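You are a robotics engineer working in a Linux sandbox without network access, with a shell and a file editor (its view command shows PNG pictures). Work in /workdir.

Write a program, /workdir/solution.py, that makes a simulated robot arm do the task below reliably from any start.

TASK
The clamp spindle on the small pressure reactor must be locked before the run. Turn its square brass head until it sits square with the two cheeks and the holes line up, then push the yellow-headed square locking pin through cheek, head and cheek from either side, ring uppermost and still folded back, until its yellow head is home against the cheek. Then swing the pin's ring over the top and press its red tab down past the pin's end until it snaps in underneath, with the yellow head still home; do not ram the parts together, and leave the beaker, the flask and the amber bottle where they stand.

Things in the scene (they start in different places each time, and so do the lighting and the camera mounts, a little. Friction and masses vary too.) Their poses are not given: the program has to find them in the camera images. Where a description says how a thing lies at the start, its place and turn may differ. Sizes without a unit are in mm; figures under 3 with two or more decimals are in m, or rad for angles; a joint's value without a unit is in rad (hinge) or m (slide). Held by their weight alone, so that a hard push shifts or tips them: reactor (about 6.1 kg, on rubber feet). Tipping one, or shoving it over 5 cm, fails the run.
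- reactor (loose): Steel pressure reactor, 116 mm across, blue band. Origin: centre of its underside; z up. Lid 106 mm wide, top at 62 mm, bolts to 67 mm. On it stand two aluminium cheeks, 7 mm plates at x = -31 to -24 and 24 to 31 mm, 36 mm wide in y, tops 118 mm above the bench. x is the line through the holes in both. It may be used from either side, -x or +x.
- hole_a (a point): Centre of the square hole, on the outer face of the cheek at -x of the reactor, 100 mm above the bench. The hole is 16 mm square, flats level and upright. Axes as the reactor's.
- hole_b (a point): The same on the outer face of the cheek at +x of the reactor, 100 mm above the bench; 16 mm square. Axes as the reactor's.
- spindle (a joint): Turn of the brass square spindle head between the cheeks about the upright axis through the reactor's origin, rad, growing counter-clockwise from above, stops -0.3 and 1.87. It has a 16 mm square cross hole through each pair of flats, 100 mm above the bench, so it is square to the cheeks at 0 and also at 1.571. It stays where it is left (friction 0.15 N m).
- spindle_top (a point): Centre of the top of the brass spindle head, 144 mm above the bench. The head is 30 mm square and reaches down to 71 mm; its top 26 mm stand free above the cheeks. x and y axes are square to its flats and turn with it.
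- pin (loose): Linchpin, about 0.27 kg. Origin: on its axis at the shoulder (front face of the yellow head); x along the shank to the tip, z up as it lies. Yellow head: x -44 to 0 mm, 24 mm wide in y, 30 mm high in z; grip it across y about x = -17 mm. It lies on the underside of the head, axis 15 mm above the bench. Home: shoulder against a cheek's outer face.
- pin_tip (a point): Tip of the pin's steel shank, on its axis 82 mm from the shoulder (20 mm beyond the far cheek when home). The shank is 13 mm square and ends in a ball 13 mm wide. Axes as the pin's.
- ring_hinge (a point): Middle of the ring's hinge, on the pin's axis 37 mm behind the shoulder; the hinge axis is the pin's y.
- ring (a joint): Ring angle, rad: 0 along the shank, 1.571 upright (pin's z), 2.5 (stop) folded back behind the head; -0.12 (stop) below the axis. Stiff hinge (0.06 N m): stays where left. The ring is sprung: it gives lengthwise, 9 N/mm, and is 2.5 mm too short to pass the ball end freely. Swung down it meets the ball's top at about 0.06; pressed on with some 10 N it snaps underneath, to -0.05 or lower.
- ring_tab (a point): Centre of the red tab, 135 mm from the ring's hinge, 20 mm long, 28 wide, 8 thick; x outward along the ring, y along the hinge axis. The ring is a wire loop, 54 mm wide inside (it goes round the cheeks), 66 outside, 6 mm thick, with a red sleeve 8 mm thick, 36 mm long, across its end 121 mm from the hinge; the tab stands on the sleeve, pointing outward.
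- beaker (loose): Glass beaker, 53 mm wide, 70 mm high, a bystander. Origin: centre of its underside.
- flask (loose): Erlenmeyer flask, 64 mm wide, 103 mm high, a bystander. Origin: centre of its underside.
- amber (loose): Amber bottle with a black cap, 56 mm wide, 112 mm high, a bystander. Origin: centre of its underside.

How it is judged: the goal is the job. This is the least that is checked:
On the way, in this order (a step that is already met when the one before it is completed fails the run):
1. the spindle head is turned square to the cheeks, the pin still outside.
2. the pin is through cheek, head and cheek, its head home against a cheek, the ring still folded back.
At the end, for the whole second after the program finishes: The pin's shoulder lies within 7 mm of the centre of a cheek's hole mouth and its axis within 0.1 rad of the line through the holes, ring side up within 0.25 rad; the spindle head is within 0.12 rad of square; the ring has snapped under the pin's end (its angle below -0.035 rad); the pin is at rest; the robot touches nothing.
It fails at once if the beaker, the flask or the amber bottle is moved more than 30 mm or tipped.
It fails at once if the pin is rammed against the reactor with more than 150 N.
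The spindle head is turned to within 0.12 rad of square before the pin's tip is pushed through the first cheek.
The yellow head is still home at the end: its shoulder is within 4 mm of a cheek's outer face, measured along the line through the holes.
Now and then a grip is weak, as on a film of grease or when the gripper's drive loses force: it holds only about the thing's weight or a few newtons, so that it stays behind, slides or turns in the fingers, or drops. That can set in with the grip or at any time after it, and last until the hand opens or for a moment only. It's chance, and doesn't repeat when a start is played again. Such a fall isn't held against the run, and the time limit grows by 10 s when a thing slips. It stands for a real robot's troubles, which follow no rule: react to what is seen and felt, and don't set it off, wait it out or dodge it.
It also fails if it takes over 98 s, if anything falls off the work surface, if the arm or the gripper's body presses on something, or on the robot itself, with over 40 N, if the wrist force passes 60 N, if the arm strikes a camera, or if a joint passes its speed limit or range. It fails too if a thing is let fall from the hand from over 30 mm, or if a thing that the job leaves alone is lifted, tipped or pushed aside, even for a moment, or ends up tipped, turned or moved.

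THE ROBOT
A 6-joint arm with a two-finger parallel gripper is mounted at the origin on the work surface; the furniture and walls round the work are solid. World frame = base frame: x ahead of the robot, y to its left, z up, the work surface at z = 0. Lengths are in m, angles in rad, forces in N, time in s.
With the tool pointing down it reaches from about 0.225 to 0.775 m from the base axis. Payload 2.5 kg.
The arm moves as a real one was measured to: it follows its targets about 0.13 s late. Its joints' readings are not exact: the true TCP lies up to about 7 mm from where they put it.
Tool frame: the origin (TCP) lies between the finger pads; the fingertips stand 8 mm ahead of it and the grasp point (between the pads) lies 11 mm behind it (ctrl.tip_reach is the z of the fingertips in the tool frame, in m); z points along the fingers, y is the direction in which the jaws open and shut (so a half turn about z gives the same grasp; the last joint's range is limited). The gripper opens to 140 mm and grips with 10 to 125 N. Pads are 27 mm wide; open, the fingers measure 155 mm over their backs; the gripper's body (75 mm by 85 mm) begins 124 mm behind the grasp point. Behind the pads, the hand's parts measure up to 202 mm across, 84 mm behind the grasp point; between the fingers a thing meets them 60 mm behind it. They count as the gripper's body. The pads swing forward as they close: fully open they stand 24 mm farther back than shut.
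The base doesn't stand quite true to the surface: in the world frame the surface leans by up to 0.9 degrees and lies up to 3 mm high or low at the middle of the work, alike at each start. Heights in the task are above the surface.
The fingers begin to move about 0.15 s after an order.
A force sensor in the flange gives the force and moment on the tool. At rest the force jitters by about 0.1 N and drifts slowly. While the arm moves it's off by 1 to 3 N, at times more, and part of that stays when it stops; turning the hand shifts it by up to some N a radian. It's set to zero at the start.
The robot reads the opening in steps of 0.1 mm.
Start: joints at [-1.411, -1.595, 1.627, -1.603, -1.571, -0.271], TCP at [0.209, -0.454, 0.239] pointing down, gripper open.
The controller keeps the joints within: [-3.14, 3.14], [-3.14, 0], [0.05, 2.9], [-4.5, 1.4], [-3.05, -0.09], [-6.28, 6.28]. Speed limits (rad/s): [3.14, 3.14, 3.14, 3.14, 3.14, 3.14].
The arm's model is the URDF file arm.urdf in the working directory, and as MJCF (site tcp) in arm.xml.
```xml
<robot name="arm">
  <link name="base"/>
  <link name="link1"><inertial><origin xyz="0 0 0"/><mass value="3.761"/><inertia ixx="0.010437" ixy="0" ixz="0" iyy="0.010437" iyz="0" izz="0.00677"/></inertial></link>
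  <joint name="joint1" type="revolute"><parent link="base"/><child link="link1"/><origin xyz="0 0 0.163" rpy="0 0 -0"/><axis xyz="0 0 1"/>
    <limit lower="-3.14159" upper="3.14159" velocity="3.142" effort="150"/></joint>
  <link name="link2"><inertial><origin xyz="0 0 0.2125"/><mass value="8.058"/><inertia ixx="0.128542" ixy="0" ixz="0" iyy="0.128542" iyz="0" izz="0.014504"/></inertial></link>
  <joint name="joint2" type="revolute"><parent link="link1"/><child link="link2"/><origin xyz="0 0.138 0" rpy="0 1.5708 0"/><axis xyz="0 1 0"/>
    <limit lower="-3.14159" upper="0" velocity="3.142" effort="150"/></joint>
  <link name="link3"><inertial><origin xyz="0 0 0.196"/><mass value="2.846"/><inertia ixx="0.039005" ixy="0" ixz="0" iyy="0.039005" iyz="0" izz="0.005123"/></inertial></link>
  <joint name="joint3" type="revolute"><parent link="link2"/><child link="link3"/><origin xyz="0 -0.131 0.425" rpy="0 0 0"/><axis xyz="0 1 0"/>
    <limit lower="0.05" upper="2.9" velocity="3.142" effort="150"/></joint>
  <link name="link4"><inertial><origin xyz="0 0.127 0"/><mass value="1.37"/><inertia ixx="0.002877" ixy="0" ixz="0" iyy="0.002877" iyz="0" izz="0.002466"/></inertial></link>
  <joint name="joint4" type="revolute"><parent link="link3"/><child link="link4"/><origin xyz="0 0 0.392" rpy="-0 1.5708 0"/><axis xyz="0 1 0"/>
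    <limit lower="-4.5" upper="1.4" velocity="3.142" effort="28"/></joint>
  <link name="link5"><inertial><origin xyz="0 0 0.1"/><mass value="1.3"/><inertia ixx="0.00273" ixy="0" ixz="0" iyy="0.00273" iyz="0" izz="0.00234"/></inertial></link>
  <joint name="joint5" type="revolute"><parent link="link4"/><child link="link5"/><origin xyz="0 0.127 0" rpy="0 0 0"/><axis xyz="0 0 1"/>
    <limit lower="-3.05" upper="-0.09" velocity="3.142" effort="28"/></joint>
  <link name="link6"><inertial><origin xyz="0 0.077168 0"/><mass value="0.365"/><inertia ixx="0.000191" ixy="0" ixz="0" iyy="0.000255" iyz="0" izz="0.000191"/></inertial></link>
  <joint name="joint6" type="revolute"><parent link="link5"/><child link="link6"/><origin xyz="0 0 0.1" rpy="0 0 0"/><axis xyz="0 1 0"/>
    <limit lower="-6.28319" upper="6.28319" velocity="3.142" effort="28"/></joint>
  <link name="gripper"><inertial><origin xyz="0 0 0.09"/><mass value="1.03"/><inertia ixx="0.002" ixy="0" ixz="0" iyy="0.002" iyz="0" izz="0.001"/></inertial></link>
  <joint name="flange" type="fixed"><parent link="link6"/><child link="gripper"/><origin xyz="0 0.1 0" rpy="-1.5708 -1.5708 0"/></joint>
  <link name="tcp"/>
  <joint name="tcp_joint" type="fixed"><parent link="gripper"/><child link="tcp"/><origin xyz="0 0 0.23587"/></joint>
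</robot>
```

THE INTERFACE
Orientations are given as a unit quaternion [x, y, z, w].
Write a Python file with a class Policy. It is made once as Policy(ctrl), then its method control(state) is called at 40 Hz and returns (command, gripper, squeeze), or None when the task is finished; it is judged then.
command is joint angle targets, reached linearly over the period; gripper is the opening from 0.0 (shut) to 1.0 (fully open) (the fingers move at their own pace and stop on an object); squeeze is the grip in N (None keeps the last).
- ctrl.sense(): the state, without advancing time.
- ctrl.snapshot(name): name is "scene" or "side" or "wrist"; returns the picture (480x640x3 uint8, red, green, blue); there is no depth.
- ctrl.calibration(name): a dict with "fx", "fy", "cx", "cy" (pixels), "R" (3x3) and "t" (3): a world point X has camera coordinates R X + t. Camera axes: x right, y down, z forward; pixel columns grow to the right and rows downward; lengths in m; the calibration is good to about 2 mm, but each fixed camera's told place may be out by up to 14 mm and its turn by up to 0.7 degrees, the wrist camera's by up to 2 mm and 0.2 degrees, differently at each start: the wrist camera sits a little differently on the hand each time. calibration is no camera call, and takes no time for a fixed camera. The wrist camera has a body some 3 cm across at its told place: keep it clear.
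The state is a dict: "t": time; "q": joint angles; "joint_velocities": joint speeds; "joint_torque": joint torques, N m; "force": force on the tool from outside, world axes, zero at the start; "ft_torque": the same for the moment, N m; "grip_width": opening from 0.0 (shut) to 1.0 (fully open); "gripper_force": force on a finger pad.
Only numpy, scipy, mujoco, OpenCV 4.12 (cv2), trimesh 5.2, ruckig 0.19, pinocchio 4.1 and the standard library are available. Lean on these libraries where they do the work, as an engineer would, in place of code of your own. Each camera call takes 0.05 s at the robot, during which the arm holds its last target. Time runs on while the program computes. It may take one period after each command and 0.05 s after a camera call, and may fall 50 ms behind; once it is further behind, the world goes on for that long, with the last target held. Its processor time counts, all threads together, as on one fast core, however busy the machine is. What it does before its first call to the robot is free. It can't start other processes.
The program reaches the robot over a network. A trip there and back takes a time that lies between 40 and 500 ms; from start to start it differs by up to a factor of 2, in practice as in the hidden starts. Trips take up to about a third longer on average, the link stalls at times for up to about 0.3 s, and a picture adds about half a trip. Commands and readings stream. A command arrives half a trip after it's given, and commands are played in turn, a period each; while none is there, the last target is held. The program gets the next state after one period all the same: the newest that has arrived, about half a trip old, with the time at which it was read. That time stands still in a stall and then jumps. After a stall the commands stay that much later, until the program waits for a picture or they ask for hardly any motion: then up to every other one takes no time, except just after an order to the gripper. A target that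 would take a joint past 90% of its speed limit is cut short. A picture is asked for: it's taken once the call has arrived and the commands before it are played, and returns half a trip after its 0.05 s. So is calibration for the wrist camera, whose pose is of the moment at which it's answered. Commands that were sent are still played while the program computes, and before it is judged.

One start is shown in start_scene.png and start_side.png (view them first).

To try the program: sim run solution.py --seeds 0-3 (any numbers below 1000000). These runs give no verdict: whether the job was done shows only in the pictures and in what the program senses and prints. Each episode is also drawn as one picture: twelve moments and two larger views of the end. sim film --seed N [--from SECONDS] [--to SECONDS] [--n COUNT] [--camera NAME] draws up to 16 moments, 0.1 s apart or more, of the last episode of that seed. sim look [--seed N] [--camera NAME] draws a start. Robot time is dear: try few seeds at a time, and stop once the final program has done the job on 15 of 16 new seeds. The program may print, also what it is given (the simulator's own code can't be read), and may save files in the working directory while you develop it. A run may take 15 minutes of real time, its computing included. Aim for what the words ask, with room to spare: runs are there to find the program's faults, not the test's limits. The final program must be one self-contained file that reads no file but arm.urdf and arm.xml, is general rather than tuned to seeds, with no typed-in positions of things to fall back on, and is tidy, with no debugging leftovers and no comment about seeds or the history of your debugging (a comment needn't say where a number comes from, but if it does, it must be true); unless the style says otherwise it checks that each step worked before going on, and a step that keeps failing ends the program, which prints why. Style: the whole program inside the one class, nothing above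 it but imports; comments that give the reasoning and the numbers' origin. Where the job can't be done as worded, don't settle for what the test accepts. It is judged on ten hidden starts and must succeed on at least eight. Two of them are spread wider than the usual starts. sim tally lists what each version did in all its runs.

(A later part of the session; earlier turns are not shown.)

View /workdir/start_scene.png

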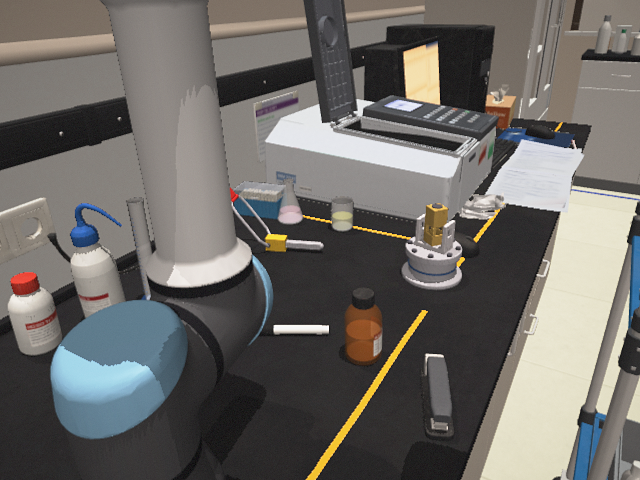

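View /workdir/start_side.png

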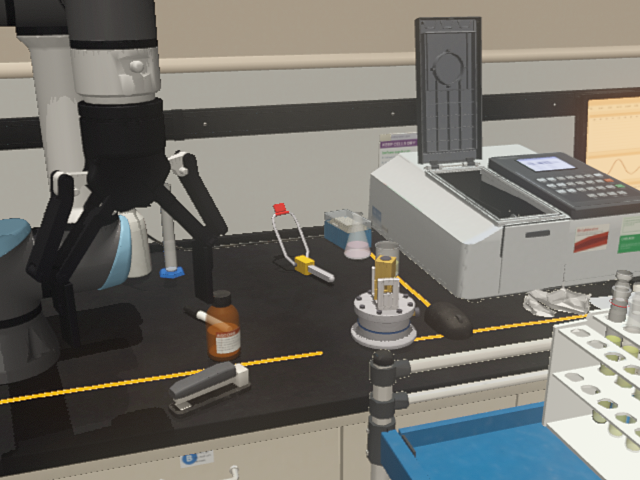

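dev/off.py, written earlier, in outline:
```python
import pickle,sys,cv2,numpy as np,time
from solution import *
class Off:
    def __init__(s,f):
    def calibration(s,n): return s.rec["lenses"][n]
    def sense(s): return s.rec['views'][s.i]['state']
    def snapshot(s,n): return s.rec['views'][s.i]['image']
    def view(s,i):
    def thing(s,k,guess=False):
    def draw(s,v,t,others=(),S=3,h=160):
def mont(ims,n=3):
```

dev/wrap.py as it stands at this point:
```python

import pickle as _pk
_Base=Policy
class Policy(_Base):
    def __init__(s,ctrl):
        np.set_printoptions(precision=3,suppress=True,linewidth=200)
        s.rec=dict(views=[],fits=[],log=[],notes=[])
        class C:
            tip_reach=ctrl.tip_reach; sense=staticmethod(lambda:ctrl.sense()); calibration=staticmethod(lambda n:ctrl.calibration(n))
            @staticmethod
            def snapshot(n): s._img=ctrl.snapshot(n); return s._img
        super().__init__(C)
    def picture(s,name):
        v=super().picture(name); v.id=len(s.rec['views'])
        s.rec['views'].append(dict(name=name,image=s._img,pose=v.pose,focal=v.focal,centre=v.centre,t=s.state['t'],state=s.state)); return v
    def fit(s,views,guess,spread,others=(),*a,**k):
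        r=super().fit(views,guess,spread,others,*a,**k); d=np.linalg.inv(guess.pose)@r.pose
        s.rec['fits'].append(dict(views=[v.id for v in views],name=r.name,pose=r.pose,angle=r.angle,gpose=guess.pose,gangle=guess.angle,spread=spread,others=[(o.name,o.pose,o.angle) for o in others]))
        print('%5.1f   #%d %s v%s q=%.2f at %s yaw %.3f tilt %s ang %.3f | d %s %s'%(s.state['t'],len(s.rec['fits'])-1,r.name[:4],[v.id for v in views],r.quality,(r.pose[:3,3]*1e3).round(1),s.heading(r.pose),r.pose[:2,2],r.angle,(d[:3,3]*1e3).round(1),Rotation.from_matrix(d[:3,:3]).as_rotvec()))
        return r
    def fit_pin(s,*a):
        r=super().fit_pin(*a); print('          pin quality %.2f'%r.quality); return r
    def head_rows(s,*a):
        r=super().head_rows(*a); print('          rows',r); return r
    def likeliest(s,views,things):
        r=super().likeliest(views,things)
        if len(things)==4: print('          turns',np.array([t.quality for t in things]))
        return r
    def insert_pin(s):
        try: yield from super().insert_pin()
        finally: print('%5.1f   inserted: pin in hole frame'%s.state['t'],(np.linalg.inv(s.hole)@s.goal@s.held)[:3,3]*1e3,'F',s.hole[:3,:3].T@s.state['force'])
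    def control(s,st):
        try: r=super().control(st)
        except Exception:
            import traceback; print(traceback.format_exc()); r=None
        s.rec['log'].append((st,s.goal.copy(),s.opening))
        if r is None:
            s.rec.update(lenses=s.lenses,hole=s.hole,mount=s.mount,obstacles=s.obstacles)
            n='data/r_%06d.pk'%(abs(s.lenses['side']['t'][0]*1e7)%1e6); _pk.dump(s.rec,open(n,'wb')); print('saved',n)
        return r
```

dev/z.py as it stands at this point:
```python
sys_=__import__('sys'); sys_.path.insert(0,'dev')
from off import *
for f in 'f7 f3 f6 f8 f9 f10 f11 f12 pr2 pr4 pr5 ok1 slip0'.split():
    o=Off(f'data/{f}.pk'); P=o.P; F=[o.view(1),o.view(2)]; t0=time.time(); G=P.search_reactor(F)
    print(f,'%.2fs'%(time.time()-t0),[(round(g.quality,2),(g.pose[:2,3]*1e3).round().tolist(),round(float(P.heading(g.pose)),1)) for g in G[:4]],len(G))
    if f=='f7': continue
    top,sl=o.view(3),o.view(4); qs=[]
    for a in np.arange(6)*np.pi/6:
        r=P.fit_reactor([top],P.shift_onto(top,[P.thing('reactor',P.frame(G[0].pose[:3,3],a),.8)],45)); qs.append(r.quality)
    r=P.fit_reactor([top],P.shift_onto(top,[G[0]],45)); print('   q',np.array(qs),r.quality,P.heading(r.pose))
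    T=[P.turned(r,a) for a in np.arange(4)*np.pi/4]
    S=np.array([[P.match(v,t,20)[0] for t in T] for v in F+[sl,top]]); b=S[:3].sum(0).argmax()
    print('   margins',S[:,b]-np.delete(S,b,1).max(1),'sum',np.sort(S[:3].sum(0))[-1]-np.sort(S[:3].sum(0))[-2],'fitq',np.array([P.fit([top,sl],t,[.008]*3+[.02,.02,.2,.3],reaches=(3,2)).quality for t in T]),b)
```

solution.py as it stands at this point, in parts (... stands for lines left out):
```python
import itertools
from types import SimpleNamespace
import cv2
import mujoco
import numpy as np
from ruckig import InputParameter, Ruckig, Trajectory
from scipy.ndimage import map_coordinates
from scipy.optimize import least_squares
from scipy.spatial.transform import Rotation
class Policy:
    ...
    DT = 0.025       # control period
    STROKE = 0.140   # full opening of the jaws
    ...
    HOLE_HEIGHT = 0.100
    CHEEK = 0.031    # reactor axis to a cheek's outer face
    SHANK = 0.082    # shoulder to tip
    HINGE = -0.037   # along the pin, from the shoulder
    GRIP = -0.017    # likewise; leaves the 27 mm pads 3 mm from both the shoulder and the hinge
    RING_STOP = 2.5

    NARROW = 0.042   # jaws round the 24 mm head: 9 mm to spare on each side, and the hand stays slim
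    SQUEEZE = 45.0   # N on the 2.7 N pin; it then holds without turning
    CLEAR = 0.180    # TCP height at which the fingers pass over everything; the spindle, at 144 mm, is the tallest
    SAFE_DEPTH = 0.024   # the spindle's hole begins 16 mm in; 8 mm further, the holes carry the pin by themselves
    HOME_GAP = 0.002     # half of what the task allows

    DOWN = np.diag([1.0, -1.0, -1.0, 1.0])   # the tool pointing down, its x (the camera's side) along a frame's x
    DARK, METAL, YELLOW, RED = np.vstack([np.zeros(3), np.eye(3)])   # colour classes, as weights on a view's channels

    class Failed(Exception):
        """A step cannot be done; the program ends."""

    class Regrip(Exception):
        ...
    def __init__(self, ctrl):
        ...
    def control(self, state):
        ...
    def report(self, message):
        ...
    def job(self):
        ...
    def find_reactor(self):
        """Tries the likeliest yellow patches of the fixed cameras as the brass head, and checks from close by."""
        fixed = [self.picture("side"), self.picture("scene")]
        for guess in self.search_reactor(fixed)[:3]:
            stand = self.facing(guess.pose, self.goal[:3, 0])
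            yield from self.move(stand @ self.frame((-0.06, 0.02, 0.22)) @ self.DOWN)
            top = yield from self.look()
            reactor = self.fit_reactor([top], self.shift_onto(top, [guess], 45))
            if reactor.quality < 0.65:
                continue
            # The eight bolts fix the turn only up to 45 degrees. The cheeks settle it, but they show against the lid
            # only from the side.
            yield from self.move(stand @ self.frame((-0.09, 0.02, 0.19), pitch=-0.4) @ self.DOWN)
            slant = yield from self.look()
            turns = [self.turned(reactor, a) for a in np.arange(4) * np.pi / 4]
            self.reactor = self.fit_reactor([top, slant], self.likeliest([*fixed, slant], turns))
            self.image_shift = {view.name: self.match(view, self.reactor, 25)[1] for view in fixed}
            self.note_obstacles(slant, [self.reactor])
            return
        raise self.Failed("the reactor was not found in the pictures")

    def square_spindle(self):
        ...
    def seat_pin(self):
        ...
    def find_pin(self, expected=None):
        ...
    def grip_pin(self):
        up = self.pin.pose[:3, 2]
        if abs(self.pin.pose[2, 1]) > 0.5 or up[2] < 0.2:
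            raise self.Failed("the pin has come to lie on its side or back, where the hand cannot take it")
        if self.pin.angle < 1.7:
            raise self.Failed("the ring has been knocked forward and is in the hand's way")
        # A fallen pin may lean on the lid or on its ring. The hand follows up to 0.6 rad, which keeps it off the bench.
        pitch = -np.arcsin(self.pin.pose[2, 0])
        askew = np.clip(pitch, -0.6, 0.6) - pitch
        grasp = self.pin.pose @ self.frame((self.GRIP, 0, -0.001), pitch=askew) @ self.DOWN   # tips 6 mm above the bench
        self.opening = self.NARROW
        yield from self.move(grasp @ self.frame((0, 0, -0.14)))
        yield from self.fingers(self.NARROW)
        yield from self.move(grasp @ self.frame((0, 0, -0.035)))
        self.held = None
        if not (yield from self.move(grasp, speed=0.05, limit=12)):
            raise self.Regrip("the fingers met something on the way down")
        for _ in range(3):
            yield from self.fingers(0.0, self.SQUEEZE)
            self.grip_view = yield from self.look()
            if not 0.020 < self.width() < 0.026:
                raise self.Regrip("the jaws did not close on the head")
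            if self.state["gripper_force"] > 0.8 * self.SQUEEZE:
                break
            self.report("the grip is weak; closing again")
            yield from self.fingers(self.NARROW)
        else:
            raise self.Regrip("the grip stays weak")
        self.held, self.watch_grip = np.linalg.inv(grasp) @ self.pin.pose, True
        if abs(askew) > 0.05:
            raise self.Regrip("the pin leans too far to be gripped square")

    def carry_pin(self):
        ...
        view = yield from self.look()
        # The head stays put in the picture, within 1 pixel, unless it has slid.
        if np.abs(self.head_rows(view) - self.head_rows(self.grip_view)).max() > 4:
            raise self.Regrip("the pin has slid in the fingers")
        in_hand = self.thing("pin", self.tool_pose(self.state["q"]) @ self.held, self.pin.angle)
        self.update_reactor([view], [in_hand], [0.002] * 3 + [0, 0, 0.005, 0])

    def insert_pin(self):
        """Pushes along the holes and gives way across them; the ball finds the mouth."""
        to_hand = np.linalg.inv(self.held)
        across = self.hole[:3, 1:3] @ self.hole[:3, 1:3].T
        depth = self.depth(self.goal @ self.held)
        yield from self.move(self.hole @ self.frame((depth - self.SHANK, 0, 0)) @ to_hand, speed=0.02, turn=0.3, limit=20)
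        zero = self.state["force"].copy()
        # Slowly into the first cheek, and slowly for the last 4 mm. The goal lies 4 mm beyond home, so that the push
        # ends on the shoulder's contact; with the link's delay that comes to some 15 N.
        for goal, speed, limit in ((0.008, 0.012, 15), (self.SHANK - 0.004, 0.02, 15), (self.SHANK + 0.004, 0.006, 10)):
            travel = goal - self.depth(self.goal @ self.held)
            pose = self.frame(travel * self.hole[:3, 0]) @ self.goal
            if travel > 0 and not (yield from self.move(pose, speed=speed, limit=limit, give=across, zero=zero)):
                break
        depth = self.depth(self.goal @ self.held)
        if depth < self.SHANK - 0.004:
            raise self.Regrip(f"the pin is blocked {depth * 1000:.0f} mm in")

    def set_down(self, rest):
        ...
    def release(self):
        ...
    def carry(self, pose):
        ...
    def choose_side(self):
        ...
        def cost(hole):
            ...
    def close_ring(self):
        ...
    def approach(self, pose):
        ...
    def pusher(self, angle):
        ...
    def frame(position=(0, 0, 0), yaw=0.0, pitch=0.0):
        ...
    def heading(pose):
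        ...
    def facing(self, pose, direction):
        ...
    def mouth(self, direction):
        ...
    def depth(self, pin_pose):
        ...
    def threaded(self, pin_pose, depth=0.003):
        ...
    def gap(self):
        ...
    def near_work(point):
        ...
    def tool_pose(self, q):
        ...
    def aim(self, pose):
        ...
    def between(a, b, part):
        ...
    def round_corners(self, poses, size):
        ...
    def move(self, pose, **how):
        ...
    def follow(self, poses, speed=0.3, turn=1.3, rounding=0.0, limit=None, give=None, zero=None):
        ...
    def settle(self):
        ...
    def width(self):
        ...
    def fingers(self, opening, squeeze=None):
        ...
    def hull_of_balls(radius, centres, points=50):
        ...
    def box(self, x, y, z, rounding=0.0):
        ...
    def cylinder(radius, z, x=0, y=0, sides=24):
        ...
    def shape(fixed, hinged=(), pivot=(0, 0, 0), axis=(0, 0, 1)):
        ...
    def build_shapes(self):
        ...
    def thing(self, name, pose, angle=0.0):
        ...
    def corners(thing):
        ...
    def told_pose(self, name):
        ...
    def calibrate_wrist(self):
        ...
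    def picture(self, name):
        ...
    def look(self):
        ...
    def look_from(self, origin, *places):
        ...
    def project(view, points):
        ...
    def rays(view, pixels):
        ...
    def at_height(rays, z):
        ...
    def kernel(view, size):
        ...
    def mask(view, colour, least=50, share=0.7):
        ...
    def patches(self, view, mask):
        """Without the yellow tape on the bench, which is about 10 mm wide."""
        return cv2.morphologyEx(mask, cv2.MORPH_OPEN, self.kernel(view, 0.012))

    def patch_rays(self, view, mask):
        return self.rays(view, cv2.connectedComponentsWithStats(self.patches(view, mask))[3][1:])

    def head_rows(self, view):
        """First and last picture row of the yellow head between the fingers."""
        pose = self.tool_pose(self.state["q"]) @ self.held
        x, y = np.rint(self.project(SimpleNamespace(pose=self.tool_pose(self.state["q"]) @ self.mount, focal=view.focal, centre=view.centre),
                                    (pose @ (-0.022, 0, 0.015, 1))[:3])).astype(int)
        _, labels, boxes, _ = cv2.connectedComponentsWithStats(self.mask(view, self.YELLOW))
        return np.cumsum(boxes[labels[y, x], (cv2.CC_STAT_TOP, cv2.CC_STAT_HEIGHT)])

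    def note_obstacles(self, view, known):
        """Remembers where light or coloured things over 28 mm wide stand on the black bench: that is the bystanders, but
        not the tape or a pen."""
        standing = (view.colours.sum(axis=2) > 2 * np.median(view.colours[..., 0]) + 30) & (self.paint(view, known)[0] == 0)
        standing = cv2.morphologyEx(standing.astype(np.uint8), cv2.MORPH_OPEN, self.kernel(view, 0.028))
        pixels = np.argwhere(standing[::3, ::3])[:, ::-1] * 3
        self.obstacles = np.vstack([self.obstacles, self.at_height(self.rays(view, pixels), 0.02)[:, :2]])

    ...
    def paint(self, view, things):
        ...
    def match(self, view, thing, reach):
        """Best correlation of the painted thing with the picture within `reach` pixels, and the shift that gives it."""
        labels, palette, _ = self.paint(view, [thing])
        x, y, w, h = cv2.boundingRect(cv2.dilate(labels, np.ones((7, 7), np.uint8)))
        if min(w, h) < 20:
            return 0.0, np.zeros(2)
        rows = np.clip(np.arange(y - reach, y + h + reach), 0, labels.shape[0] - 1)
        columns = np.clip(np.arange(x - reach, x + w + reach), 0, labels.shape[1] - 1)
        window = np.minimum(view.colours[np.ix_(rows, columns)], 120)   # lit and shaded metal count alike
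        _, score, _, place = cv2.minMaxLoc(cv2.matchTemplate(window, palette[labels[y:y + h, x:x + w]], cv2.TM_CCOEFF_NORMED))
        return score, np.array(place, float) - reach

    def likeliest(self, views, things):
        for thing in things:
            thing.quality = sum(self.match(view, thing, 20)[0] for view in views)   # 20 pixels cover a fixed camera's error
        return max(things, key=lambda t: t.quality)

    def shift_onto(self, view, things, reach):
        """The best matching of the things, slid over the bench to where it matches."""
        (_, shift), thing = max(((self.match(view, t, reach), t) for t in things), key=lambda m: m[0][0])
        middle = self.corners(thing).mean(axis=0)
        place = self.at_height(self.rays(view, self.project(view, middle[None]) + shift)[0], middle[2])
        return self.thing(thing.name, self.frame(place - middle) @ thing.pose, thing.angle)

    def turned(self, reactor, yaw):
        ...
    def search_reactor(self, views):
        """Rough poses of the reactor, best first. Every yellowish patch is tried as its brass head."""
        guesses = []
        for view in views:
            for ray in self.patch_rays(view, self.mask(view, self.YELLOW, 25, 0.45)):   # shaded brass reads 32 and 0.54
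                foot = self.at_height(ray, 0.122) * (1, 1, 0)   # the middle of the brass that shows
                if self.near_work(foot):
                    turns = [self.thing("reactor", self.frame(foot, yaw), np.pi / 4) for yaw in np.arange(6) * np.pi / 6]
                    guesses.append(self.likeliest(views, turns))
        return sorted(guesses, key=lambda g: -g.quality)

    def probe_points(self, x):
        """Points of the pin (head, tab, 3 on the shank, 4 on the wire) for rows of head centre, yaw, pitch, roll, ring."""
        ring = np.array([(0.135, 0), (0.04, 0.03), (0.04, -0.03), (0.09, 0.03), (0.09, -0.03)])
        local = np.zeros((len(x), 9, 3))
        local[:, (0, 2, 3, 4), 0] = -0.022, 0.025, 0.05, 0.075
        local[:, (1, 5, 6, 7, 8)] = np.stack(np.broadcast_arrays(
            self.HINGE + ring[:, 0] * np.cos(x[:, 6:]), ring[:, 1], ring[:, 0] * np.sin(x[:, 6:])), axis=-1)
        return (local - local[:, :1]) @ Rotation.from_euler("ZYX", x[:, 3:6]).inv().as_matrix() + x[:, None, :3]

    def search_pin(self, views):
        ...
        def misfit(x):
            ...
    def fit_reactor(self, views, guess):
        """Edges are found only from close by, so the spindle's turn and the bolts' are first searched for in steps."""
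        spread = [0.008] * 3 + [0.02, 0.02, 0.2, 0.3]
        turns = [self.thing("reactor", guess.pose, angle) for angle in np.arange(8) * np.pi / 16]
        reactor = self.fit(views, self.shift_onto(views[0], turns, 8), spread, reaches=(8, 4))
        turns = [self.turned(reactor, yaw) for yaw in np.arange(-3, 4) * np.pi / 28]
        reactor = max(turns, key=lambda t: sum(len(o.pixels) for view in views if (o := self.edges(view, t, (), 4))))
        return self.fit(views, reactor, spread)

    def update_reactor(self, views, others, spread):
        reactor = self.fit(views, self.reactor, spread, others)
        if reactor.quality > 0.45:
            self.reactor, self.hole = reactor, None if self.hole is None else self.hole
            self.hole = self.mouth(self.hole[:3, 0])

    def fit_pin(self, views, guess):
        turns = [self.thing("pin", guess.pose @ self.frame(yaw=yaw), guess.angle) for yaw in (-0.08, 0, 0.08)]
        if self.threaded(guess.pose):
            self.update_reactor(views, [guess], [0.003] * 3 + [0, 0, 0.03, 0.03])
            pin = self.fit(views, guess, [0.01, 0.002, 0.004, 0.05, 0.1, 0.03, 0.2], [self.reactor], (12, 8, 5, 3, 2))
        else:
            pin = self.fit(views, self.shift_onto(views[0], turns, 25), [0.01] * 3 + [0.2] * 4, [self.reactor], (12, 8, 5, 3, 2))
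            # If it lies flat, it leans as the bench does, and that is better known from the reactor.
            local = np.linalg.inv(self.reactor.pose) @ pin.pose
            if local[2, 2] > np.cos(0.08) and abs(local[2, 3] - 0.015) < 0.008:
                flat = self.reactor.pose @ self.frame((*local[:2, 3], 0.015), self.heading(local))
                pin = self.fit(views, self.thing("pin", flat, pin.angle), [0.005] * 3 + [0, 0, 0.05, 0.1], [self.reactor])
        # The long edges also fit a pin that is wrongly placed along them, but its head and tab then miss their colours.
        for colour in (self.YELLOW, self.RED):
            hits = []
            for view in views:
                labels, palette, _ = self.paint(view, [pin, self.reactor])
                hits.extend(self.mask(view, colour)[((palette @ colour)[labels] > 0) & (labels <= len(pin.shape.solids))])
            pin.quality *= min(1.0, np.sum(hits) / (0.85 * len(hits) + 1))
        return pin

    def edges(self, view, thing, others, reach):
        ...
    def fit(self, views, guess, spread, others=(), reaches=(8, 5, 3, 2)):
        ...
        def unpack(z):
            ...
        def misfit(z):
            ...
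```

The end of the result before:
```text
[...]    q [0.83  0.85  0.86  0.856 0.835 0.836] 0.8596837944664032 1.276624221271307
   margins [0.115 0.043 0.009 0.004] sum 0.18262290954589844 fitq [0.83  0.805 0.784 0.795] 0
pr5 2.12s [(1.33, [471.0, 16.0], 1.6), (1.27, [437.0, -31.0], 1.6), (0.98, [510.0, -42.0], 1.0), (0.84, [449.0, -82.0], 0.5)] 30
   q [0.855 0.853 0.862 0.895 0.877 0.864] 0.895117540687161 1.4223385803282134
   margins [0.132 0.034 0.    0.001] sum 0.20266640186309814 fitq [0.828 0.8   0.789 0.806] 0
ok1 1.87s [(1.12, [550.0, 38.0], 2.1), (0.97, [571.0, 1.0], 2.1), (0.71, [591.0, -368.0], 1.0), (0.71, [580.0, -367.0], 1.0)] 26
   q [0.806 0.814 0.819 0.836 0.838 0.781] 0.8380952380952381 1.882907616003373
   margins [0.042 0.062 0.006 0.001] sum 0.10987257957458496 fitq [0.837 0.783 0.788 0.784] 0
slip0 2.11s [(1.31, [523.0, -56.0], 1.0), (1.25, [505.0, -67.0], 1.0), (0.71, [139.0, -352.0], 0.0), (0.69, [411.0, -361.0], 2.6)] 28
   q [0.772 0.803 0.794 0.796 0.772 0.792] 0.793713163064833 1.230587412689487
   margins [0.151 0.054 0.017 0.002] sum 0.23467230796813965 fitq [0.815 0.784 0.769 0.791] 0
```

```bash
cd /workdir; python - <<'E'
s=open('solution.py').read()
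def rep(a,b):
    global s
    assert s.count(a)==1,(s.count(a),a); s=s.replace(a,b)
rep('''            turns = [self.turned(reactor, a) for a in np.arange(4) * np.pi / 4]
            self.reactor = self.fit_reactor([top, slant], self.likeliest([*fixed, slant], turns))
''','''            turns = [self.fit([top, slant], self.turned(reactor, a), self.REACTOR_DOUBT, reaches=(4, 2)) for a in np.arange(4) * np.pi / 4]
            # The true turn was seen to lead by about 0.15 in likeness and 0.03 in quality, so the two get a like say.
            self.reactor = max(turns, key=lambda t: self.likeness([*fixed, slant], t) + 4 * t.quality)
''')
rep('''        spread = [0.008] * 3 + [0.02, 0.02, 0.2, 0.3]
        turns''','''        turns''')
rep("turns, 8), spread, reaches","turns, 8), self.REACTOR_DOUBT, reaches")
rep("return self.fit(views, reactor, spread)","return self.fit(views, reactor, self.REACTOR_DOUBT)")
rep('''    HOME_GAP = 0.002     # half of what the task allows
''','''    HOME_GAP = 0.0025    # the task allows 4 mm; a pin that is home reads about 1 mm, as it tilts in its play
    SAG = 0.0011         # the held pin rides so much lower than it was gripped, measured by feeling for the hole's walls
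    REACTOR_DOUBT = (0.008, 0.008, 0.008, 0.02, 0.02, 0.2, 0.3)   # of a rough pose; see fit()
''')
a=s.index('    def likeliest'); b=s.index('    def shift_onto')
s=s[:a]+'''    def likeness(self, views, thing):
        return sum(self.match(view, thing, 18)[0] for view in views)   # 18 pixels cover a fixed camera's error

'''+s[b:]
a=s.index('        guesses = []\n        for view in views:\n            for ray in self.patch_rays'); b=s.index('    def probe_points')
s=s[:a]+'''        guesses = []
        for view in views:
            rays = self.patch_rays(view, self.mask(view, self.YELLOW, 25, 0.45))   # shaded brass was seen at 32 and 0.54
            for foot in filter(self.near_work, self.at_height(rays, 0.122) * (1, 1, 0)):   # mid-height of what shows of it
                guess = self.shift_onto(view, [self.thing("reactor", self.frame(foot, np.pi / 4))], 25)
                guesses.append((self.likeness(views, guess), guess))
        distinct = []
        for _, guess in sorted(guesses, key=lambda g: -g[0]):
            if len(distinct) < 3 and all(np.linalg.norm((guess.pose - d.pose)[:3, 3]) > 0.04 for d in distinct):
                distinct.append(guess)
        return distinct

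'''+s[b:]
rep('''        for guess in self.search_reactor(fixed)[:3]:
            stand''','''        for guess in self.search_reactor(fixed):
            guess = max((self.turned(guess, a) for a in np.arange(8) * np.pi / 8), key=lambda t: self.likeness(fixed, t))
            stand''')
rep("self.held, self.watch_grip = np.linalg.inv(grasp) @ self.pin.pose, True","self.held, self.watch_grip = self.frame((0, 0, self.SAG)) @ np.linalg.inv(grasp) @ self.pin.pose, True")
rep('''        if reactor.quality > 0.45:
            self.reactor, self.hole = reactor, None if self.hole is None else self.hole
''','''        if reactor.quality > 0.55:
            self.reactor = reactor
''')
rep('''        turns = [self.thing("pin", guess.pose @ self.frame(yaw=yaw), guess.angle) for yaw in (-0.08, 0, 0.08)]
        if self.threaded(guess.pose):
            self.update_reactor(views, [guess], [0.003] * 3 + [0, 0, 0.03, 0.03])
            pin = self.fit(views, guess, [0.01, 0.002, 0.004, 0.05, 0.1, 0.03, 0.2], [self.reactor], (12, 8, 5, 3, 2))
        else:
''','''        if self.threaded(guess.pose):
            self.update_reactor(views, [guess], [0.003] * 3 + [0, 0, 0.03, 0.03])
            # The shank is mostly hidden, but the holes leave it little choice. The heavy head tips it over the mouth's
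            # lower edge until the 3 mm of play are used up, at the ball or in the far cheek.
            pin = guess
            for reaches in ((12, 8, 5), (3, 2)):
                depth = self.depth(pin.pose)
                pitch = -0.003 / np.clip(depth - 0.0065, 0.009, 2 * self.CHEEK)
                resting = self.hole @ self.frame((0, 0, -0.0015), pitch=pitch) @ self.frame((depth - self.SHANK, 0, 0))
                doubt = [0.01, 0.001, 0.0001 - 0.003 * pitch, 0.02, -0.1 * pitch, 0.03, 0.2]
                pin = self.fit(views, self.thing("pin", resting, pin.angle), doubt, [self.reactor], reaches)
        else:
            turns = [self.thing("pin", guess.pose @ self.frame(yaw=yaw), guess.angle) for yaw in (-0.08, 0, 0.08)]
''')
a=s.index('    def head_rows'); b=s.index('    def note_obstacles')
s=s[:a]+'''    def head_rows(self, view):
        """First and last row of the held pin's yellow head in a wrist picture."""
        top = view.pose @ np.linalg.inv(self.mount) @ self.held @ (-0.022, 0, 0.015, 1)
        x, y = np.rint(self.project(view, top[:3])).astype(int)
        _, labels, boxes, _ = cv2.connectedComponentsWithStats(self.mask(view, self.YELLOW, 70))
        return np.cumsum(boxes[labels[y, x], (cv2.CC_STAT_TOP, cv2.CC_STAT_HEIGHT)])

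'''+s[b:]
open('solution.py','w').write(s)
w=open('dev/wrap.py').read()
a=w.index('    def likeliest'); b=w.index('    def insert_pin'); w=w[:a]+w[b:]
w=w.replace("        if r is None:","        if r is None or st['t']>97 and not hasattr(s,'_sv'):\n            s._sv=1")
w=w.replace("        print('%5.1f   #%d","        if s.V or len(spread)==7 and r.name=='pin' and k.get('reaches',a[0] if a else (1,2))[-1]==2: print('%5.1f   #%d").replace("class Policy(_Base):","class Policy(_Base):\n    V=False")
open('dev/wrap.py','w').write(w)
E
cat > dev/z.py <<'E'
sys_=__import__('sys'); sys_.path.insert(0,'dev')
from off import *
for f in 'f7 f3 f6 f8 f9 f10 f11 f12 pr2 pr4 pr5 ok1 slip0'.split():
    o=Off(f'data/{f}.pk'); P=o.P; F=[o.view(1),o.view(2)]; t0=time.time(); G=P.search_reactor(F)
    g=max((P.turned(G[0], a) for a in np.arange(8) * np.pi / 8), key=lambda t: P.likeness(F, t))
    print(f,'%.2fs'%(time.time()-t0),o.thing(1).pose[:2,3],'%.2f'%(P.heading(g.pose)%np.pi),[(round(P.likeness(F,g),2),(g.pose[:2,3]*1e3).round().tolist()) for g in G])
for f,ks in (('pr2',(8,10)),('pr4',(8,10)),('pr5',(8,10)),('ok1',(18,20))):
    o=Off(f'data/{f}.pk'); P=o.P; P.reactor=o.thing(3); P.hole=o.rec['hole']
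    for k in ks:
        P.pin=P.fit_pin([o.view(i) for i in o.rec['fits'][k]['views']],o.thing(k,True)); print(f,rel(SimpleNamespace(pose=P.hole),P.pin),P.pin.quality)
E
OMP_NUM_THREADS=1 python dev/z.py
```

```text
f7 0.66s [0.462 0.041] 1.57 [(0.73, [568.0, 13.0]), (0.7, [156.0, -410.0]), (0.66, [545.0, -29.0])]
f3 0.57s [ 0.617 -0.068] 1.96 [(0.88, [598.0, -67.0]), (0.67, [630.0, -347.0]), (0.62, [221.0, -413.0])]
f6 0.63s [0.544 0.026] 1.57 [(1.32, [557.0, 42.0]), (0.72, [508.0, 76.0]), (0.67, [579.0, -319.0])]
f8 0.41s [ 0.565 -0.07 ] 1.96 [(1.21, [570.0, -73.0]), (1.01, [547.0, -121.0]), (0.72, [494.0, -122.0])]
f9 0.76s [ 0.594 -0.004] 1.96 [(0.94, [595.0, 6.0]), (0.66, [162.0, -412.0]), (0.63, [398.0, -422.0])]
f10 0.41s [0.635 0.013] 1.57 [(0.97, [656.0, 21.0]), (0.61, [342.0, -331.0]), (0.59, [364.0, -387.0])]
f11 0.59s [ 0.496 -0.087] 1.96 [(1.3, [499.0, -69.0]), (1.23, [480.0, -124.0]), (0.62, [219.0, -354.0])]
f12 0.66s [ 0.595 -0.123] 1.18 [(1.08, [577.0, -105.0]), (0.67, [664.0, -329.0]), (0.66, [599.0, -330.0])]
pr2 0.53s [ 0.612 -0.169] 1.18 [(1.2, [615.0, -160.0]), (0.57, [407.0, -398.0]), (0.53, [365.0, -397.0])]
pr4 0.39s [ 0.602 -0.12 ] 1.18 [(1.11, [591.0, -117.0]), (0.67, [621.0, -353.0]), (0.63, [415.0, -415.0])]
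pr5 0.50s [ 0.473 -0.02 ] 1.57 [(1.15, [475.0, -19.0]), (0.65, [570.0, -324.0]), (0.64, [671.0, -328.0])]
ok1 0.47s [0.59 0.06] 1.96 [(0.98, [589.0, 42.0]), (0.66, [569.0, -355.0]), (0.65, [223.0, -415.0])]
slip0 0.70s [ 0.532 -0.053] 1.18 [(1.19, [527.0, -53.0]), (0.63, [410.0, -424.0]), (0.6, [549.0, -390.0])]
pr2 [-1.435  1.304 -1.269 -0.003 -0.046  0.003  2.439] 0.6822107081174439
pr2 [-0.552  0.979 -0.516 -0.02  -0.043  0.003 -0.119] 0.5396690411003456
pr4 [-1.285  0.217 -0.619 -0.002 -0.041  0.003  2.428] 0.6532045654082529
pr4 [-0.495 -0.036 -0.543  0.002 -0.045 -0.005 -0.117] 0.6228571428571429
pr5 [-1.339  0.248 -0.676 -0.002 -0.044  0.002  2.514] 0.6092436974789915
pr5 [-0.236  0.173 -0.487 -0.005 -0.045 -0.004 -0.122] 0.5705762241382932
ok1 [-1.207  0.363 -1.346 -0.006 -0.049  0.007  2.208] 0.7013527575442248
ok1 [-0.616  0.093 -0.926 -0.005 -0.049 -0.    -0.12 ] 0.6192733017377567
```

```bash
cd /workdir; python - <<'E'
s=open('solution.py').read()
a="        window = np.minimum(view.colours[np.ix_(rows, columns)], 120)   # lit and shaded metal count alike\n"
assert a in s
s=s.replace(a,'''        # Dull brass is to count as fully yellow and beige walls not at all; lit and shaded metal count alike.
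        window = np.clip(view.colours[np.ix_(rows, columns)] @ np.float32([[1, -1.2, 0], [-1, 4, 0], [0, 0, 1]]), 0, 120)
''')
open('solution.py','w').write(s)
E
cat > dev/z.py <<'E'
sys_=__import__('sys'); sys_.path.insert(0,'dev')
from off import *
for f in 'f7 f3 f6 f8 f9 f10 f11 f12 pr2 pr4 pr5 ok1 slip0'.split():
    o=Off(f'data/{f}.pk'); P=o.P; F=[o.view(1),o.view(2)]; t0=time.time(); G=P.search_reactor(F)
    g=max((P.turned(G[0], a) for a in np.arange(8) * np.pi / 8), key=lambda t: P.likeness(F, t))
    print(f,'%.2fs'%(time.time()-t0),o.thing(1).pose[:2,3],'%.2f'%(P.heading(g.pose)%np.pi),[([round(P.likeness([v],g),2) for v in F],(g.pose[:2,3]*1e3).round().tolist()) for g in G])
    if f=='f7': continue
    top,sl=o.view(3),o.view(4); r=P.fit_reactor([top],P.shift_onto(top,[g],45))
    T=[P.fit([top,sl],P.turned(r,a),P.REACTOR_DOUBT,reaches=(4,2)) for a in np.arange(4)*np.pi/4]
    print('    %.2f %.3f'%(r.quality,P.heading(r.pose)),np.array([P.likeness(F+[sl],t) for t in T]),np.array([t.quality for t in T]))
E
OMP_NUM_THREADS=1 python dev/z.py
```

```text
f7 0.74s [0.462 0.041] 1.57 [([0.5, 0.32], [561.0, -6.0]), ([0.43, 0.34], [156.0, -410.0]), ([0.51, 0.21], [404.0, -417.0])]
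f3 0.76s [ 0.617 -0.068] 1.96 [([0.48, 0.42], [608.0, -94.0]), ([0.37, 0.32], [666.0, -352.0]), ([0.51, 0.12], [411.0, -421.0])]
    0.87 1.762 [2.134 2.003 1.718 1.811] [0.832 0.801 0.802 0.809]
f6 0.66s [0.544 0.026] 1.57 [([0.7, 0.57], [557.0, 42.0]), ([0.42, 0.28], [508.0, 76.0]), ([0.52, 0.16], [411.0, -394.0])]
    0.90 1.484 [2.389 2.233 2.024 2.083] [0.823 0.787 0.786 0.787]
f8 0.49s [ 0.565 -0.07 ] 1.96 [([0.6, 0.55], [567.0, -74.0]), ([0.39, 0.42], [494.0, -122.0]), ([0.54, 0.26], [555.0, -136.0])]
    0.86 1.773 [2.391 2.208 1.979 2.096] [0.854 0.803 0.808 0.811]
f9 0.67s [ 0.594 -0.004] 1.96 [([0.52, 0.42], [591.0, 4.0]), ([0.52, 0.19], [398.0, -422.0]), ([0.43, 0.27], [162.0, -412.0])]
    0.87 1.766 [2.158 2.024 1.779 1.844] [0.823 0.789 0.801 0.799]
f10 0.41s [0.635 0.013] 1.57 [([0.51, 0.41], [651.0, 19.0]), ([0.57, 0.12], [422.0, -387.0]), ([0.54, 0.12], [364.0, -387.0])]
    0.85 1.645 [2.143 2.072 1.769 1.762] [0.843 0.82  0.811 0.797]
f11 0.62s [ 0.496 -0.087] 1.96 [([0.65, 0.53], [499.0, -69.0]), ([0.6, 0.25], [491.0, -144.0]), ([0.55, 0.16], [397.0, -400.0])]
    0.84 1.784 [2.419 2.252 2.041 2.158] [0.809 0.78  0.78  0.793]
f12 0.60s [ 0.595 -0.123] 1.57 [([0.59, 0.51], [577.0, -117.0]), ([0.36, 0.31], [661.0, -332.0]), ([0.33, 0.31], [615.0, -331.0])]
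    0.89 1.346 [2.271 2.119 1.892 1.887] [0.844 0.801 0.811 0.816]
pr2 0.49s [ 0.612 -0.169] 1.18 [([0.59, 0.63], [616.0, -158.0]), ([0.55, 0.18], [407.0, -398.0]), ([0.5, 0.16], [365.0, -397.0])]
    0.85 1.285 [2.331 2.172 1.947 1.975] [0.773 0.742 0.757 0.74 ]
pr4 0.50s [ 0.602 -0.12 ] 1.18 [([0.6, 0.56], [587.0, -118.0]), ([0.55, 0.19], [415.0, -415.0]), ([0.52, 0.17], [362.0, -413.0])]
    0.86 1.277 [2.274 2.14  1.953 1.95 ] [0.827 0.801 0.791 0.786]
pr5 0.66s [ 0.473 -0.02 ] 1.57 [([0.56, 0.59], [469.0, -22.0]), ([0.33, 0.31], [601.0, -328.0]), ([0.51, 0.13], [416.0, -405.0])]
    0.90 1.422 [2.236 2.077 1.911 1.893] [0.831 0.808 0.782 0.804]
ok1 0.61s [0.59 0.06] 1.96 [([0.44, 0.43], [583.0, 23.0]), ([0.39, 0.4], [525.0, 25.0]), ([0.38, 0.31], [569.0, -355.0])]
    0.84 1.883 [2.236 2.094 1.792 1.854] [0.835 0.791 0.787 0.783]
slip0 0.57s [ 0.532 -0.053] 1.18 [([0.62, 0.58], [524.0, -62.0]), ([0.53, 0.27], [406.0, -427.0]), ([0.5, 0.23], [360.0, -425.0])]
    0.81 1.231 [2.328 2.127 1.998 1.957] [0.816 0.784 0.773 0.777]
```

```bash
cd /workdir; python - <<'E'
s=open('solution.py').read()
def rep(a,b):
    global s
    assert s.count(a)==1,(s.count(a),a); s=s.replace(a,b)
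rep("        x, y, w, h = cv2.boundingRect(cv2.dilate(labels, np.ones((7, 7), np.uint8)))\n","        near = cv2.dilate(labels, np.ones((9, 9), np.uint8))   # what lies farther behind it does not count\n        x, y, w, h = cv2.boundingRect(near)\n")
rep("        _, score, _, place = cv2.minMaxLoc(cv2.matchTemplate(window, palette[labels[y:y + h, x:x + w]], cv2.TM_CCOEFF_NORMED))\n        return score, np","""        crop = np.s_[y:y + h, x:x + w]
        errors = cv2.matchTemplate(window / 120, palette[labels[crop]], cv2.TM_SQDIFF, mask=near[crop])
        error, _, place, _ = cv2.minMaxLoc(errors)
        return 1 - 2 * error / np.count_nonzero(near), np""")
open('solution.py','w').write(s)
E
OMP_NUM_THREADS=1 python dev/z.py
```

```text
f7 1.40s [0.462 0.041] 1.18 [([np.float64(0.51), np.float64(0.41)], [562.0, -5.0]), ([np.float64(0.42), np.float64(0.26)], [404.0, -417.0]), ([np.float64(0.39), np.float64(0.25)], [360.0, -416.0])]
f3 1.47s [ 0.617 -0.068] 1.18 [([np.float64(0.42), np.float64(0.47)], [421.0, -421.0]), ([np.float64(0.43), np.float64(0.42)], [608.0, -94.0]), ([np.float64(0.4), np.float64(0.43)], [379.0, -419.0])]
    0.00 0.841 [0.988 0.967 0.945 0.892] [0. 0. 0. 0.]
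f6 1.25s [0.544 0.026] 1.57 [([np.float64(0.61), np.float64(0.52)], [550.0, 47.0]), ([np.float64(0.31), np.float64(0.41)], [502.0, 56.0]), ([np.float64(0.38), np.float64(0.19)], [431.0, -395.0])]
    0.90 1.484 [2.131 1.858 1.656 1.819] [0.817 0.783 0.782 0.795]
f8 0.93s [ 0.565 -0.07 ] 1.96 [([np.float64(0.55), np.float64(0.53)], [570.0, -73.0]), ([np.float64(0.42), np.float64(0.23)], [411.0, -425.0]), ([np.float64(0.4), np.float64(0.02)], [587.0, -387.0])]
    0.86 1.773 [2.235 1.986 1.769 1.942] [0.864 0.806 0.803 0.798]
f9 1.20s [ 0.594 -0.004] 1.96 [([np.float64(0.45), np.float64(0.44)], [587.0, 3.0]), ([np.float64(0.41), np.float64(0.39)], [398.0, -422.0]), ([np.float64(0.38), np.float64(0.39)], [356.0, -420.0])]
    0.87 1.766 [1.917 1.701 1.503 1.643] [0.819 0.791 0.801 0.796]
f10 0.70s [0.635 0.013] 1.57 [([np.float64(0.48), np.float64(0.4)], [646.0, 17.0]), ([np.float64(0.42), np.float64(0.14)], [423.0, -387.0]), ([np.float64(0.35), np.float64(0.2)], [329.0, -270.0])]
    0.84 1.645 [1.905 1.726 1.503 1.592] [0.85  0.824 0.815 0.808]
f11 0.71s [ 0.496 -0.087] 1.96 [([np.float64(0.52), np.float64(0.38)], [482.0, -90.0]), ([np.float64(0.49), np.float64(0.33)], [503.0, -54.0]), ([np.float64(0.35), np.float64(0.19)], [339.0, -236.0])]
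    0.84 1.784 [2.141 1.859 1.598 1.835] [0.813 0.778 0.781 0.798]
f12 1.07s [ 0.595 -0.123] 1.18 [([np.float64(0.51), np.float64(0.5)], [581.0, -131.0]), ([np.float64(0.41), np.float64(0.22)], [402.0, -406.0]), ([np.float64(0.36), np.float64(0.17)], [355.0, -404.0])]
    0.89 1.346 [2.092 1.83  1.592 1.673] [0.861 0.798 0.817 0.813]
pr2 0.73s [ 0.612 -0.169] 1.18 [([np.float64(0.5), np.float64(0.56)], [615.0, -160.0]), ([np.float64(0.37), np.float64(0.21)], [407.0, -398.0]), ([np.float64(0.3), np.float64(0.2)], [365.0, -397.0])]
    0.85 1.285 [2.197 1.911 1.622 1.737] [0.778 0.746 0.75  0.742]
pr4 0.64s [ 0.602 -0.12 ] 1.18 [([np.float64(0.55), np.float64(0.53)], [587.0, -118.0]), ([np.float64(0.41), np.float64(0.26)], [415.0, -415.0]), ([np.float64(0.36), np.float64(0.25)], [362.0, -413.0])]
    0.86 1.277 [2.123 1.849 1.628 1.73 ] [0.827 0.801 0.791 0.786]
pr5 1.02s [ 0.473 -0.02 ] 1.57 [([np.float64(0.5), np.float64(0.53)], [469.0, -22.0]), ([np.float64(0.42), np.float64(0.3)], [416.0, -405.0]), ([np.float64(0.29), np.float64(0.15)], [334.0, -308.0])]
    0.90 1.422 [2.085 1.82  1.584 1.652] [0.831 0.808 0.782 0.804]
ok1 0.89s [0.59 0.06] 1.18 [([np.float64(0.39), np.float64(0.46)], [407.0, -424.0]), ([np.float64(0.39), np.float64(0.43)], [581.0, 23.0]), ([np.float64(0.19), np.float64(0.39)], [512.0, 28.0])]
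    0.00 0.841 [0.938 0.921 0.911 0.856] [0. 0. 0. 0.]
slip0 0.90s [ 0.532 -0.053] 1.18 [([np.float64(0.61), np.float64(0.56)], [524.0, -62.0]), ([np.float64(0.39), np.float64(0.22)], [406.0, -427.0]), ([np.float64(0.35), np.float64(0.22)], [360.0, -425.0])]
    0.81 1.231 [2.211 1.874 1.689 1.802] [0.816 0.784 0.773 0.777]
```

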